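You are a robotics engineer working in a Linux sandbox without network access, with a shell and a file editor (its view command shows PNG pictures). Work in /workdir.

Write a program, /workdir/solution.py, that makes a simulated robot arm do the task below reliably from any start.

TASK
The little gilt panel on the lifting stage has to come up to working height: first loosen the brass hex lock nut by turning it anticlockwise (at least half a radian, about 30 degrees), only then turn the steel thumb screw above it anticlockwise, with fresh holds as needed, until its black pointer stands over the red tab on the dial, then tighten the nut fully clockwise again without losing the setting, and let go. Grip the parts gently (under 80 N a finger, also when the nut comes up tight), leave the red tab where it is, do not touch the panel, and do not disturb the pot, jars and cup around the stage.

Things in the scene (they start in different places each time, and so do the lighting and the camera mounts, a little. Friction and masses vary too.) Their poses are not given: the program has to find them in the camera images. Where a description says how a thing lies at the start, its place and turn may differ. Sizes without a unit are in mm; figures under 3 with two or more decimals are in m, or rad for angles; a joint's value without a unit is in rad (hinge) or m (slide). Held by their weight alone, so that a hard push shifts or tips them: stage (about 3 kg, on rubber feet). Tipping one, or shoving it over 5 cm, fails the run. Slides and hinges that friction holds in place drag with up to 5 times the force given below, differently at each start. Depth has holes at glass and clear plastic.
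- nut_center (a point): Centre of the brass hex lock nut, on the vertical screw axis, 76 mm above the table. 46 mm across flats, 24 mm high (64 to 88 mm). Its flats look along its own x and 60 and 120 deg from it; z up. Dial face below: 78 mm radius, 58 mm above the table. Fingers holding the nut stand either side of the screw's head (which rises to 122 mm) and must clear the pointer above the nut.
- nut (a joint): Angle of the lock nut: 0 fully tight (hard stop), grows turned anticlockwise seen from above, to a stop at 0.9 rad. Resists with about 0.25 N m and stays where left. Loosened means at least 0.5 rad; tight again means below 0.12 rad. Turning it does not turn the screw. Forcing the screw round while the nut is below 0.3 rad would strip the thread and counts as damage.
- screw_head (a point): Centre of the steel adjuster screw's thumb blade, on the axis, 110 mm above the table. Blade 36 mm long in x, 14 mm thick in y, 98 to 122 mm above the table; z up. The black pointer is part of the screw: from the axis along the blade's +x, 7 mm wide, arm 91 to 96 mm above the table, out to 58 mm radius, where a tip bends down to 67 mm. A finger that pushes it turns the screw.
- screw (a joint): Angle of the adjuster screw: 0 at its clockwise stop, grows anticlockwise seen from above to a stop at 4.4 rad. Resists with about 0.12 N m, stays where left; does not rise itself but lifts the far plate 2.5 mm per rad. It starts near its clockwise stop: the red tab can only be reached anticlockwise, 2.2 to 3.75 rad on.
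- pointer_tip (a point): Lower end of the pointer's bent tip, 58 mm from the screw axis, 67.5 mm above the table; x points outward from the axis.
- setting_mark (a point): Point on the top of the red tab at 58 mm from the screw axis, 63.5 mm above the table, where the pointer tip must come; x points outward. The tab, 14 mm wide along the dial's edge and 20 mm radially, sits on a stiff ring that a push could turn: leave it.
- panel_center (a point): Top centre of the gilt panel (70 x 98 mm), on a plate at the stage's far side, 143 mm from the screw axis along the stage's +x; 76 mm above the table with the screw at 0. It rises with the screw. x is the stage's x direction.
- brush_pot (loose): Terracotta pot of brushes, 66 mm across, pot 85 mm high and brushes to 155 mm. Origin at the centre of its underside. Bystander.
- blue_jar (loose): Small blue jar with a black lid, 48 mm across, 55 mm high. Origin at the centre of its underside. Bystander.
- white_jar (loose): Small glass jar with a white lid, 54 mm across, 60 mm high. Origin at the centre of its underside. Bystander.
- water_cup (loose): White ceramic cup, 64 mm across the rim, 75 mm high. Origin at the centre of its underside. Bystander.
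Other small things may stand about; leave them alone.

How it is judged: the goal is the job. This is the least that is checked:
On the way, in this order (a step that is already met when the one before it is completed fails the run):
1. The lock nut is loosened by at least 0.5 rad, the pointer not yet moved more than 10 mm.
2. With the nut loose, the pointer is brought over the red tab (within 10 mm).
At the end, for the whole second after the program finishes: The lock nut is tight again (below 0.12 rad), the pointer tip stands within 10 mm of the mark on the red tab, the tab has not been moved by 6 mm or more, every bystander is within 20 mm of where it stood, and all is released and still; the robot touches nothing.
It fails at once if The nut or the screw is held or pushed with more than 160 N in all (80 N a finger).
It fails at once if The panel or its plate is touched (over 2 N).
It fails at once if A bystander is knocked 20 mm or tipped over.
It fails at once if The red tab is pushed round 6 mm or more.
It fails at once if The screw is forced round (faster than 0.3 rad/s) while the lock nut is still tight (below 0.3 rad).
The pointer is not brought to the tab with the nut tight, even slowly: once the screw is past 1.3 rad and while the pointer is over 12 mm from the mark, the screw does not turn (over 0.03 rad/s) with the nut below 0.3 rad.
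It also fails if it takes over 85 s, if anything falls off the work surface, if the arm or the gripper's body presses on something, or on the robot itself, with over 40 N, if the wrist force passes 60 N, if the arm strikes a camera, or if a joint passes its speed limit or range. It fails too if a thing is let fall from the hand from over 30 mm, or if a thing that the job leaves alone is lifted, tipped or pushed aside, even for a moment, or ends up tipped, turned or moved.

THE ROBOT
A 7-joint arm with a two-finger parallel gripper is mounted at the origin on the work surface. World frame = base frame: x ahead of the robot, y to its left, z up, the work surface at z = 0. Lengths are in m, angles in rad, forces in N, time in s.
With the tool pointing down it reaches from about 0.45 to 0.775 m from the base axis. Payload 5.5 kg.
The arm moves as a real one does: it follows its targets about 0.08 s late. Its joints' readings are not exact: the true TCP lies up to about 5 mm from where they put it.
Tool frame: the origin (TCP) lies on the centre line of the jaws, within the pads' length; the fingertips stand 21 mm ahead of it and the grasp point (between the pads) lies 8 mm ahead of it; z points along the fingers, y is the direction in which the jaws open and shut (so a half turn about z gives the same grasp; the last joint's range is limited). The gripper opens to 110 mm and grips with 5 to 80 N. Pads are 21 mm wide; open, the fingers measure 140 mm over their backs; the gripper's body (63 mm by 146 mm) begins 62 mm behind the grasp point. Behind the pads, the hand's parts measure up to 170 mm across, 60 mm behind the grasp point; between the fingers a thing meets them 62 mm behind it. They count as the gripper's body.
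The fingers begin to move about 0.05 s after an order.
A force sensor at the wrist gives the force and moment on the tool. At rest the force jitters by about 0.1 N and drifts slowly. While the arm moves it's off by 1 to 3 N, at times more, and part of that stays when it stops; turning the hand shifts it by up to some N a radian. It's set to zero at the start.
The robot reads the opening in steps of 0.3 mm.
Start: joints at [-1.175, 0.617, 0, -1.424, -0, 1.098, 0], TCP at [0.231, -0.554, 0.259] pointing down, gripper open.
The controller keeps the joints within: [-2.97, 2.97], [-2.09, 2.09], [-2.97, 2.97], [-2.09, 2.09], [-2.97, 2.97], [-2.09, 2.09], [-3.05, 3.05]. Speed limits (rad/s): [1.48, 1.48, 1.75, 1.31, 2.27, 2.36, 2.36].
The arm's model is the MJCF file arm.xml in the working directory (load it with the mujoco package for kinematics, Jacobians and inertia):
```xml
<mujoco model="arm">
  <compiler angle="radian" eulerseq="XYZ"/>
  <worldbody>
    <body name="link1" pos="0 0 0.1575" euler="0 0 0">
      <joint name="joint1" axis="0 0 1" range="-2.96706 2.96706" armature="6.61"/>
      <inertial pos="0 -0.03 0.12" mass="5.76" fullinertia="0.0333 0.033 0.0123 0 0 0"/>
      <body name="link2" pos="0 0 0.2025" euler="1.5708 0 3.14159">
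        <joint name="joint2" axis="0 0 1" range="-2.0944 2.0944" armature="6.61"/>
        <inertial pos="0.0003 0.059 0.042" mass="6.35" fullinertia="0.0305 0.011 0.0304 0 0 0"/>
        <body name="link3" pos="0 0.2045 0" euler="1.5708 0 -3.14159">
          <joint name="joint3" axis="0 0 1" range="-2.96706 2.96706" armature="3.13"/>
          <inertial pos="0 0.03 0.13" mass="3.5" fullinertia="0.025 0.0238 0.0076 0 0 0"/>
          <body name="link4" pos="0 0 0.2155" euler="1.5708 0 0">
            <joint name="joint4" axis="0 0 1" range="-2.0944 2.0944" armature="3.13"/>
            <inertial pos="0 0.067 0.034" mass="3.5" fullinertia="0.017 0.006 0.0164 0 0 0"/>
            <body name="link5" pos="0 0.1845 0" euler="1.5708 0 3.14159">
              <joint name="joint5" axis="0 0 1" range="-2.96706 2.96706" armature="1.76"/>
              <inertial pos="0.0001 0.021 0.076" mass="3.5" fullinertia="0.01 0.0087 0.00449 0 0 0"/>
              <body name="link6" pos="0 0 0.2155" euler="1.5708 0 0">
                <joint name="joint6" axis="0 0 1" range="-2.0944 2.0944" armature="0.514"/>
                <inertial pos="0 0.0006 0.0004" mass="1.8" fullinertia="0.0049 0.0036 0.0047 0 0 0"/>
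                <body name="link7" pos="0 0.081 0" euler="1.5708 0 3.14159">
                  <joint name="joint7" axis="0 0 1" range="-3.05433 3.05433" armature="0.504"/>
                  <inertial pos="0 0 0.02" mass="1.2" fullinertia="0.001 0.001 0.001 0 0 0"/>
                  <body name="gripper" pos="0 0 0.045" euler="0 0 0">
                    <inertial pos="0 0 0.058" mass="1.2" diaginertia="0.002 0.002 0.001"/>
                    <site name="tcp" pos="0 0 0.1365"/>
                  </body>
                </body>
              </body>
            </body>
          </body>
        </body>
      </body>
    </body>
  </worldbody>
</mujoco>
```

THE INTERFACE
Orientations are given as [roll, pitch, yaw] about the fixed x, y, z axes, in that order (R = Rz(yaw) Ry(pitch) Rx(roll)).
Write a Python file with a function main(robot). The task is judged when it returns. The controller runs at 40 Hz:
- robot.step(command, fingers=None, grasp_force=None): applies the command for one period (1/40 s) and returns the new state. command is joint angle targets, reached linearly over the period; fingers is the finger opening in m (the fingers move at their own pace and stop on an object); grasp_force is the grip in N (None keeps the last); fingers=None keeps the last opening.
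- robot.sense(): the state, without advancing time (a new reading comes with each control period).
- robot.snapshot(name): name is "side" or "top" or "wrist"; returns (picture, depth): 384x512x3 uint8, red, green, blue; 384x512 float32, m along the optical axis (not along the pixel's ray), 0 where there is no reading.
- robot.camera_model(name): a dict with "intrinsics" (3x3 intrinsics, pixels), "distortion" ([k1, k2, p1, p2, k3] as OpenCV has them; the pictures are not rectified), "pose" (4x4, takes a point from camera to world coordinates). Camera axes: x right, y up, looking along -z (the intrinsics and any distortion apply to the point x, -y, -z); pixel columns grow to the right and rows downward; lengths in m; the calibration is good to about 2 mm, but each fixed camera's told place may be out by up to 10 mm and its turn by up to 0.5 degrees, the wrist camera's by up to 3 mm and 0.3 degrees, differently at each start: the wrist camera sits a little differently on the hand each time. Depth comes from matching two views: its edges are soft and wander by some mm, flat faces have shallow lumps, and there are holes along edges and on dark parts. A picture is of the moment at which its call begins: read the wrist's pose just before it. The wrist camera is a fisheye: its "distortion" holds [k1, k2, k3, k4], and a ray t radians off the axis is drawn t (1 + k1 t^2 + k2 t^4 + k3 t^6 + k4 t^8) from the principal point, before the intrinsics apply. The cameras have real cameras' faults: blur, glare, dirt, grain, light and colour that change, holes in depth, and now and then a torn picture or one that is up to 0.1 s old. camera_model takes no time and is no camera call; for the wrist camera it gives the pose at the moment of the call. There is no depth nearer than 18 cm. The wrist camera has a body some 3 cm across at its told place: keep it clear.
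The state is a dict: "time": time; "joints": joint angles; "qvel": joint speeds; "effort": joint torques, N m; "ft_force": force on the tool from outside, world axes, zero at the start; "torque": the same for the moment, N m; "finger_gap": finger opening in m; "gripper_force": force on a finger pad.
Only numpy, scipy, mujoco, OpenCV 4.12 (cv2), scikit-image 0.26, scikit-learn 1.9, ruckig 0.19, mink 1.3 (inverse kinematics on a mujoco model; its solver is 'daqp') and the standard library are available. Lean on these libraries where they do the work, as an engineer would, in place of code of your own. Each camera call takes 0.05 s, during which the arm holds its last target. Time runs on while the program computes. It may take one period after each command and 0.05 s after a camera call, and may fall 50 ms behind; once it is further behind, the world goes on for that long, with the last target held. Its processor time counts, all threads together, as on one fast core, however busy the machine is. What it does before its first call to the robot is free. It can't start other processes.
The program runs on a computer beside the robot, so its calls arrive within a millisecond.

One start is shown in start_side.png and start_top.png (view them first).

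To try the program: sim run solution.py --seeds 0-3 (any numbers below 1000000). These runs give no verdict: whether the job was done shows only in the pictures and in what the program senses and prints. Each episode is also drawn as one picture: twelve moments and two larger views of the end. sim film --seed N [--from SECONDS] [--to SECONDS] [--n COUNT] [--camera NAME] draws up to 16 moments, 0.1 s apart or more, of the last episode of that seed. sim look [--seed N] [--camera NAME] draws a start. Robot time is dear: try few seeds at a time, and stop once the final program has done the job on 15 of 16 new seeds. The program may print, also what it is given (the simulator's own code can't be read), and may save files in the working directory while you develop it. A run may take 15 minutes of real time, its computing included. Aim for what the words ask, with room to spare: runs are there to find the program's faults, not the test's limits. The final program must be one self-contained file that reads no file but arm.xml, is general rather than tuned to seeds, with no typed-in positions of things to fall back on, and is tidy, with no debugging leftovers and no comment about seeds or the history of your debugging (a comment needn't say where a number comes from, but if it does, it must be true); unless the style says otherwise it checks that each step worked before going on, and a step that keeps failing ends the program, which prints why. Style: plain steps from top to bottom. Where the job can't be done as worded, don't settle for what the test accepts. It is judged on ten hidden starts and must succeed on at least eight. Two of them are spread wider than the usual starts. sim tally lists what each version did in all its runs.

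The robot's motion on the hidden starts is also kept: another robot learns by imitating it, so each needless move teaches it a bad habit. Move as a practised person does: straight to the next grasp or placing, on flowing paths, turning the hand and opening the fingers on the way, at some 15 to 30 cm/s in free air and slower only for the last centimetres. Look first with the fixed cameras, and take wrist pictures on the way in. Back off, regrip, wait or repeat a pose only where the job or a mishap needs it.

View /workdir/start_side.png

View /workdir/start_top.png

```bash
cd /workdir; ls -la; sim --help; nproc; python -V
```

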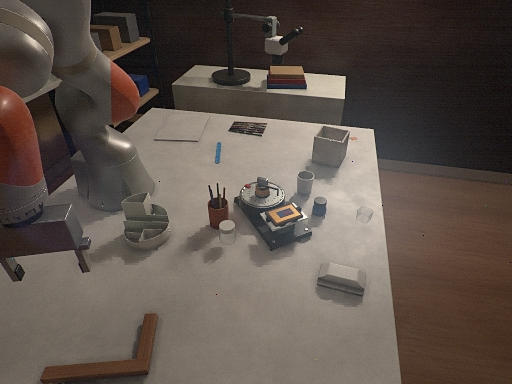

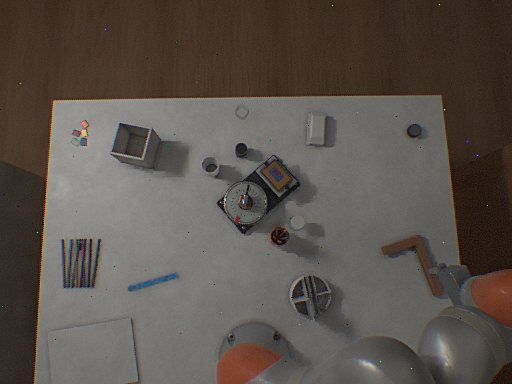

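```text
total 596
drwxr-xr-x  3 agent agent   4096 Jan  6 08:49 .
drwxr-xr-x 23 root  root    4096 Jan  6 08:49 ..
-rw-r--r--  1 agent agent   2241 Jan  1  1970 arm.xml
drwxr-xr-x  2 agent agent   4096 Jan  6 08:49 pics
-rw-r--r--  1 agent agent 294871 Jan  1  1970 start_side.png
-rw-r--r--  1 agent agent 296923 Jan  1  1970 start_top.png
usage: sim [-h] {run,look,film,tally} ...

positional arguments:
  {run,look,film,tally}

options:
  -h, --help            show this help message and exit
4
Python 3.13.15
```

```bash
cd /workdir; sim run --help; sim look --help; sim film --help; sim tally; ls pics; python -c "
import cv2
for n in ['top','side']:
    a=cv2.imread(f'start_{n}.png'); cv2.imwrite(f'/tmp/{n}.png',cv2.resize(a[130:270,190:350],None,fx=6,fy=6,interpolation=cv2.INTER_CUBIC))
"
```

View /tmp/top.png

View /tmp/side.png

```text
usage: sim run [-h] [--seeds SEEDS] [--film] program

positional arguments:
  program

options:
  -h, --help     show this help message and exit
  --seeds SEEDS
  --film
usage: sim look [-h] [--seed SEED] [--camera CAMERA]

options:
  -h, --help       show this help message and exit
  --seed SEED
  --camera CAMERA
usage: sim film [-h] [--seed SEED] [--from START] [--to STOP] [--n N]
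                [--camera CAMERA]

options:
  -h, --help       show this help message and exit
  --seed SEED
  --from START
  --to STOP
  --n N
  --camera CAMERA
no runs yet
```

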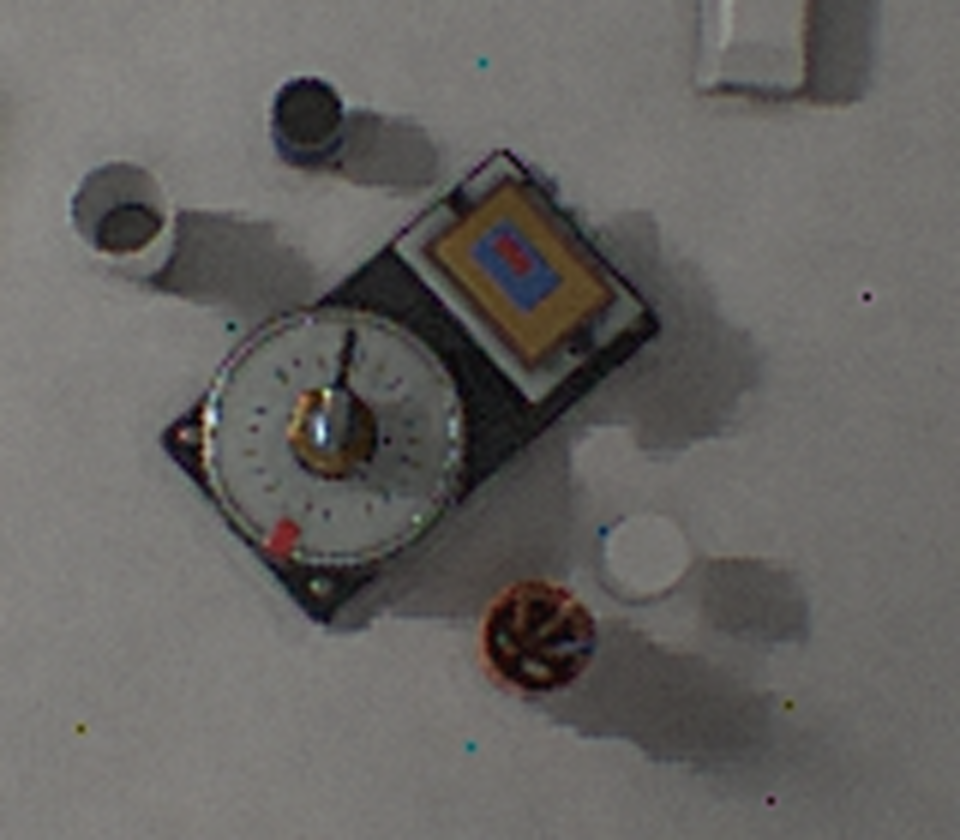

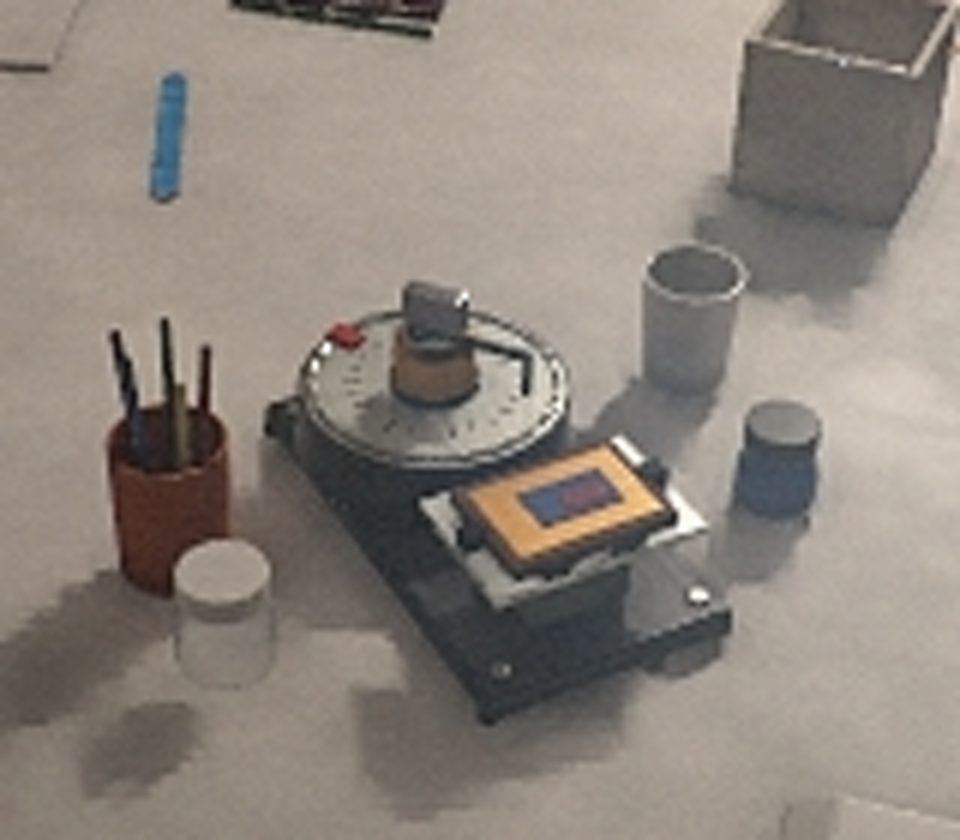

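```bash
cd /workdir; for s in 1 2 3 4 5 6; do sim look --seed $s --camera top; done; sim look --seed 1 --camera wrist; ls pics
```

```text
picture: /workdir/pics/look_1.png
picture: /workdir/pics/look_2.png
picture: /workdir/pics/look_3.png
picture: /workdir/pics/look_4.png
picture: /workdir/pics/look_5.png
picture: /workdir/pics/look_6.png
picture: /workdir/pics/look_7.png
look_1.png
look_2.png
look_3.png
look_4.png
look_5.png
look_6.png
look_7.png
```

```bash
cd /workdir; python -c "
import cv2,numpy as np
a=[cv2.imread(f'pics/look_{i}.png') for i in range(1,7)]
print(a[0].shape)
cv2.imwrite('/tmp/m.png',np.vstack([np.hstack(a[:3]),np.hstack(a[3:])]))
"
```

View /tmp/m.png

View /workdir/pics/look_7.png

```text
(384, 512, 3)
```

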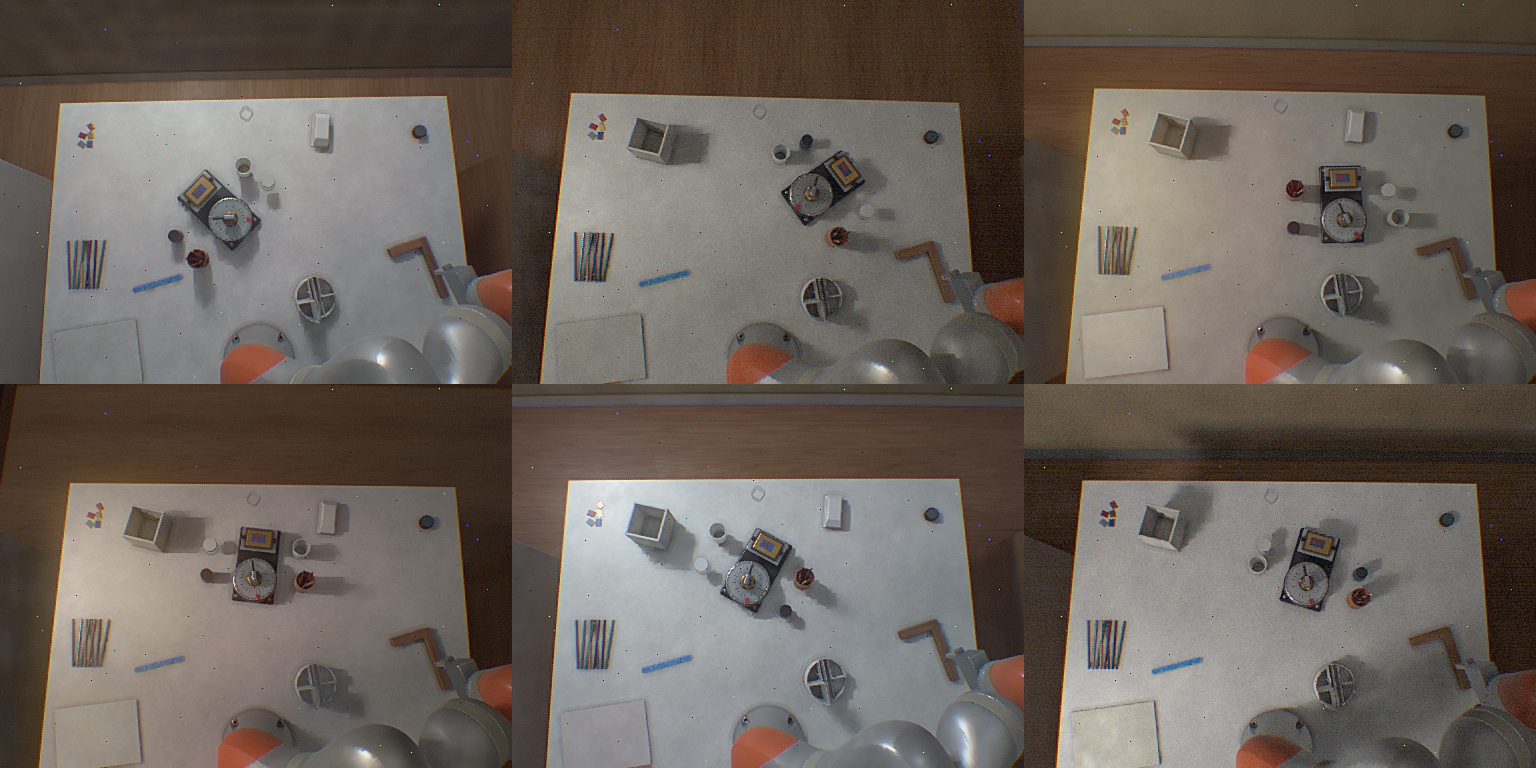

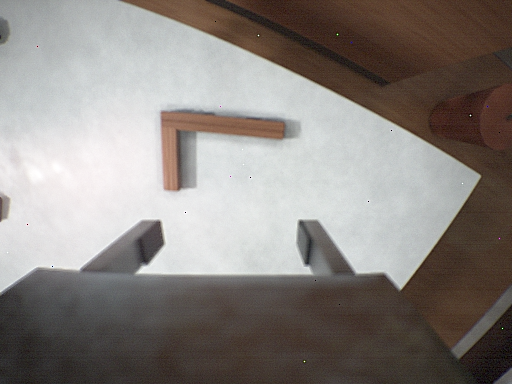

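```bash
cd /workdir; mkdir -p dev/data; cat > dev/probe.py <<'E'
import numpy as np, pickle, time, os
def main(robot):
    d={'state':robot.sense()}
    for n in ['top','side','wrist']:
        d[n]=[(robot.camera_model(n),)+tuple(robot.snapshot(n)) for _ in range(2)]
    k=len([f for f in os.listdir('/workdir/dev/data') if f.startswith('p')])
    pickle.dump(d,open(f'/workdir/dev/data/p{int(abs(d["top"][0][0]["pose"][0][3])*1e6)}.pkl','wb'))
    print(d['state'])
    for n in ['top','side','wrist']: print(n,d[n][0][0])
E
sim run dev/probe.py --seeds 0-5 | head -120; ls dev/data
```

```text
seed 0: ran (1.6 s)
  peaks (forces smoothed over 0.04 s; joint_speed as a share of its limit): {'wrist_N': 0.04, 'joint_speed': 0.0}
  printed:
    {'time': 0.0, 'joints': array([-1.17500416e+00,  6.17297822e-01,  8.03061172e-06, -1.42439814e+00,
            2.80669557e-08,  1.09829075e+00,  7.82795085e-06]), 'qvel': array([-0.00243   , -0.00068305, -0.00183445,  0.0002535 ,  0.00091025,
            0.00361061,  0.00038914]), 'effort': array([-6.60349436e-03, -6.02965512e+01, -5.12967321e-01,  2.46227356e+01,
           -6.38544307e-01,  2.27952026e-02,  9.60200442e-03]), 'ft_force': array([0., 0., 0.]), 'torque': array([-0.00164917, -0.00106674, -0.00248061]), 'gripper_force': 0.0, 'finger_gap': 0.1104}
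    top {'intrinsics': array([[370.49066667,   0.        , 255.66533333],
           [  0.        , 370.33066667, 195.948     ],
           [  0.        ,   0.        ,   1.        ]]), 'distortion': array([-7.390e-03, -5.318e-02, -5.800e-04,  2.000e-05,  3.621e-02]), 'pose': array([[-1.01478045e-02,  9.85313687e-01, -1.70452220e-01,
             3.41671169e-01],
           [-9.99947849e-01, -9.80329148e-03,  2.86272582e-03,
            -3.74384158e-03],
           [ 1.14969014e-03,  1.70472381e-01,  9.85361784e-01,
             1.31066622e+00],
           [ 0.00000000e+00,  0.00000000e+00,  0.00000000e+00,
             1.00000000e+00]])}
    side {'intrinsics': array([[345.12      ,   0.        , 263.21733333],
           [  0.        , 344.74666667, 191.98      ],
           [  0.        ,   0.        ,   1.        ]]), 'distortion': array([-5.457e-02,  6.415e-02,  2.800e-04, -1.000e-05, -2.073e-02]), 'pose': array([[ 0.98240608, -0.11060039,  0.15048539,  0.7214829 ],
           [ 0.18666718,  0.55648118, -0.8096197 , -0.92524457],
           [ 0.00580197,  0.82346599,  0.56733596,  0.73655289],
           [ 0.        ,  0.        ,  0.        ,  1.        ]])}
    wrist {'intrinsics': array([[189.64,   0.  , 255.5 ],
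           [  0.  , 190.08, 191.5 ],
           [  0.  ,   0.  ,   1.  ]]), 'distortion': array([0.3497, 0.0012, 0.    , 0.    ]), 'pose': array([[-9.22751726e-01,  3.68931087e-01,  1.11441038e-01,
             2.42818148e-01],
           [-3.85394608e-01, -8.82957495e-01, -2.68061669e-01,
            -6.29616781e-01],
           [-4.98582961e-04, -2.90303143e-01,  9.56934604e-01,
             3.76031076e-01],
           [ 0.00000000e+00,  0.00000000e+00,  0.00000000e+00,
             1.00000000e+00]])}
seed 1: ran (1.6 s)
  peaks (forces smoothed over 0.04 s; joint_speed as a share of its limit): {'wrist_N': 0.04, 'joint_speed': 0.0}
  printed:
    {'time': 0.0, 'joints': array([-1.17499914e+00,  6.17302426e-01,  1.02483756e-06, -1.42440314e+00,
            1.44715553e-06,  1.09830404e+00, -2.10144462e-06]), 'qvel': array([-0.00210157,  0.00015106,  0.00245064,  0.00219652,  0.00119218,
            0.00190577,  0.00103261]), 'effort': array([-5.20454671e-03, -6.02861417e+01, -5.07963096e-01,  2.46351269e+01,
           -6.29271657e-01,  2.67931795e-02,  9.43901965e-03]), 'ft_force': array([0., 0., 0.]), 'torque': array([ 0.00244789, -0.00560067,  0.00165701]), 'gripper_force': 0.0, 'finger_gap': 0.1104}
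    top {'intrinsics': array([[370.49066667,   0.        , 255.66533333],
           [  0.        , 370.33066667, 195.948     ],
           [  0.        ,   0.        ,   1.        ]]), 'distortion': array([-7.390e-03, -5.318e-02, -5.800e-04,  2.000e-05,  3.621e-02]), 'pose': array([[-0.01973226,  0.98374516, -0.17848274,  0.31921804],
           [-0.99977845, -0.02072301, -0.00368814,  0.00833864],
           [-0.00732689,  0.17837042,  0.98393613,  1.32854964],
           [ 0.        ,  0.        ,  0.        ,  1.        ]])}
    side {'intrinsics': array([[345.12      ,   0.        , 263.21733333],
           [  0.        , 344.74666667, 191.98      ],
           [  0.        ,   0.        ,   1.        ]]), 'distortion': array([-5.457e-02,  6.415e-02,  2.800e-04, -1.000e-05, -2.073e-02]), 'pose': array([[ 0.98601765, -0.0758972 ,  0.14835366,  0.72116119],
           [ 0.16481119,  0.57571874, -0.80086528, -0.91133146],
           [-0.02462655,  0.81411765,  0.58017755,  0.75145194],
           [ 0.        ,  0.        ,  0.        ,  1.        ]])}
    wrist {'intrinsics': array([[189.64,   0.  , 255.5 ],
           [  0.  , 190.08, 191.5 ],
           [  0.  ,   0.  ,   1.  ]]), 'distortion': array([0.3497, 0.0012, 0.    , 0.    ]), 'pose': array([[-9.22751726e-01,  3.68931087e-01,  1.11441038e-01,
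             2.42815550e-01],
           [-3.85394608e-01, -8.82957495e-01, -2.68061669e-01,
            -6.29617605e-01],
           [-4.98582961e-04, -2.90303143e-01,  9.56934604e-01,
             3.76031903e-01],
           [ 0.00000000e+00,  0.00000000e+00,  0.00000000e+00,
             1.00000000e+00]])}
seed 2: ran (1.6 s)
  peaks (forces smoothed over 0.04 s; joint_speed as a share of its limit): {'wrist_N': 0.04, 'joint_speed': 0.0}
  printed:
    {'time': 0.0, 'joints': array([-1.17499238e+00,  6.17302598e-01,  4.25577580e-06, -1.42439861e+00,
           -4.01833644e-06,  1.09830807e+00,  1.24644477e-06]), 'qvel': array([ 0.00121609,  0.00104718,  0.00137164, -0.0013839 ,  0.00091492,
            0.00075976,  0.00033833]), 'effort': array([-6.79128571e-03, -6.02956965e+01, -5.23520915e-01,  2.46226220e+01,
           -6.35692514e-01,  2.35016804e-02, -1.65751469e-03]), 'ft_force': array([0., 0., 0.]), 'torque': array([ 0.00061649,  0.00321629, -0.00175171]), 'gripper_force': 0.0, 'finger_gap': 0.1104}
    top {'intrinsics': array([[370.49066667,   0.        , 255.66533333],
           [  0.        , 370.33066667, 195.948     ],
           [  0.        ,   0.        ,   1.        ]]), 'distortion': array([-7.390e-03, -5.318e-02, -5.800e-04,  2.000e-05,  3.621e-02]), 'pose': array([[ 0.01375741,  0.98424877, -0.1762529 ,  0.334154  ],
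           [-0.99960266,  0.01787487,  0.02179468,  0.02338103],
           [ 0.02460189,  0.17588303,  0.98410361,  1.33832804],
           [ 0.        ,  0.        ,  0.        ,  1.        ]])}
    side {'intrinsics': array([[345.12      ,   0.        , 263.21733333],
           [  0.        , 344.74666667, 191.98      ],
           [  0.        ,   0.        ,   1.        ]]), 'distortion': array([-5.457e-02,  6.415e-02,  2.800e-04, -1.000e-05, -2.073e-02]), 'pose': array([[ 0.98367812, -0.11955928,  0.1344728 ,  0.71854124],
           [ 0.17932633,  0.58986403, -0.78733887, -0.90493603],
           [ 0.014813  ,  0.79860253,  0.60167647,  0.77391606],
           [ 0.        ,  0.        ,  0.        ,  1.        ]])}
    wrist {'intrinsics': array([[189.64,   0.  , 255.5 ],
           [  0.  , 190.08, 191.5 ],
           [  0.  ,   0.  ,   1.  ]]), 'distortion': array([0.3497, 0.0012, 0.    , 0.    ]), 'pose': array([[-9.22751726e-01,  3.68931087e-01,  1.11441038e-01,
             2.42812700e-01],
           [-3.85394608e-01, -8.82957495e-01, -2.68061669e-01,
            -6.29619136e-01],
           [-4.98582961e-04, -2.90303143e-01,  9.56934604e-01,
             3.76032864e-01],
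           [ 0.00000000e+00,  0.00000000e+00,  0.00000000e+00,
             1.00000000e+00]])}
seed 3: ran (1.6 s)
  peaks (forces smoothed over 0.04 s; joint_speed as a share of its limit): {'wrist_N': 0.04, 'joint_speed': 0.0}
  printed:
    {'time': 0.0, 'joints': array([-1.17499725e+00,  6.17301694e-01, -7.61706940e-07, -1.42439918e+00,
            8.20830859e-06,  1.09830140e+00,  2.83051015e-06]), 'qvel': array([ 4.37078443e-05,  1.49045681e-03, -4.17582194e-04, -8.60961176e-04,
           -1.73221050e-04, -1.16565386e-03,  4.54370061e-05]), 'effort': array([ 3.77706923e-03, -6.02912513e+01, -5.18086230e-01,  2.46131155e+01,
           -6.35963142e-01,  2.95436150e-02,  1.16115266e-02]), 'ft_force': array([0., 0., 0.]), 'torque': array([-0.00162918, -0.00226485, -0.00346335]), 'gripper_force': 0.0, 'finger_gap': 0.1104}
    top {'intrinsics': array([[370.49066667,   0.        , 255.66533333],
           [  0.        , 370.33066667, 195.948     ],
           [  0.        ,   0.        ,   1.        ]]), 'distortion': array([-7.390e-03, -5.318e-02, -5.800e-04,  2.000e-05,  3.621e-02]), 'pose': array([[ 0.02333432,  0.98893371, -0.14651153,  0.34671828],
           [-0.99972137,  0.02255979, -0.00694609,  0.00683179],
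           [-0.00356395,  0.14663279,  0.98918457,  1.33839454],
           [ 0.        ,  0.        ,  0.        ,  1.        ]])}
    side {'intrinsics': array([[345.12      ,   0.        , 263.21733333],
           [  0.        , 344.74666667, 191.98      ],
           [  0.        ,   0.        ,   1.        ]]), 'distortion': array([-5.457e-02,  6.415e-02,  2.800e-04, -1.000e-05, -2.073e-02]), 'pose': array([[ 0.98329658, -0.11183999,  0.14359542,  0.70094003],
           [ 0.18182961,  0.56843899, -0.8023809 , -0.89755575],
           [ 0.00811304,  0.81508829,  0.57927994,  0.73913519],
           [ 0.        ,  0.        ,  0.        ,  1.        ]])}
    wrist {'intrinsics': array([[189.64,   0.  , 255.5 ],
           [  0.  , 190.08, 191.5 ],
           [  0.  ,   0.  ,   1.  ]]), 'distortion': array([0.3497, 0.0012, 0.    , 0.    ]), 'pose': array([[-9.22751726e-01,  3.68931087e-01,  1.11441038e-01,
             2.42816305e-01],
           [-3.85394608e-01, -8.82957495e-01, -2.68061669e-01,
            -6.29616780e-01],
           [-4.98582961e-04, -2.90303143e-01,  9.56934604e-01,
             3.76031603e-01],
           [ 0.00000000e+00,  0.00000000e+00,  0.00000000e+00,
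             1.00000000e+00]])}
p319218.pkl
p321094.pkl
p331248.pkl
p334154.pkl
p341671.pkl
p346718.pkl
```

```bash
cd /workdir; cat > dev/v1.py <<'E'
import numpy as np,cv2,pickle,glob,mujoco
from scipy.spatial.transform import Rotation as Rot
np.set_printoptions(precision=4,suppress=True)
m=mujoco.MjModel.from_xml_path('arm.xml');dd=mujoco.MjData(m)
rows=[]
for f in sorted(glob.glob('dev/data/p*.pkl')):
    d=pickle.load(open(f,'rb'))
    cam,im,dep=d['top'][0]
    u,v=np.meshgrid(np.arange(512.),np.arange(384.))
    xy=cv2.undistortPoints(np.stack([u,v],-1).reshape(-1,1,2),cam['intrinsics'],cam['distortion']).reshape(384,512,2)
    P=np.stack([xy[...,0]*dep,-xy[...,1]*dep,-dep],-1)@cam['pose'][:3,:3].T+cam['pose'][:3,3]
    z=P[...,2]
    c=cv2.applyColorMap(np.clip((z+.02)/.18*255,0,255).astype(np.uint8),cv2.COLORMAP_TURBO);c[dep==0]=0
    rows.append(np.vstack([cv2.resize(x[120:290,150:400],None,fx=2,fy=2,interpolation=0) for x in (im[...,::-1],c)]))
    print(f,np.median(z[(dep>0)&(abs(z)<.03)]))
dd.qpos[:]=d['state']['joints'];mujoco.mj_kinematics(m,dd)
T=np.eye(4);T[:3,:3]=dd.site_xmat[0].reshape(3,3);T[:3,3]=dd.site_xpos[0]
print(T);print(np.linalg.inv(T)@d['wrist'][0][0]['pose'])
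cv2.imwrite('/tmp/m.png',np.vstack([np.hstack(rows[:3]),np.hstack(rows[3:])]))
E
python dev/v1.py
```

View /tmp/m.png

```text
dev/data/p319218.pkl -0.0011217188247065746
dev/data/p321094.pkl -0.0027496538264053516
dev/data/p331248.pkl -0.009855394143439389
dev/data/p334154.pkl 0.006475653619637534
dev/data/p341671.pkl 0.0054666283352660106
dev/data/p346718.pkl 0.004234162842252642
[[-0.3855  0.9227  0.0006  0.2313]
 [ 0.9227  0.3855 -0.0015 -0.5536]
 [-0.0016  0.     -1.      0.2585]
 [ 0.      0.      0.      1.    ]]
[[ 0.0002 -0.9565 -0.2918 -0.0748]
 [-1.     -0.     -0.0005 -0.0187]
 [ 0.0005  0.2918 -0.9565 -0.1174]
 [ 0.      0.      0.      1.    ]]
```

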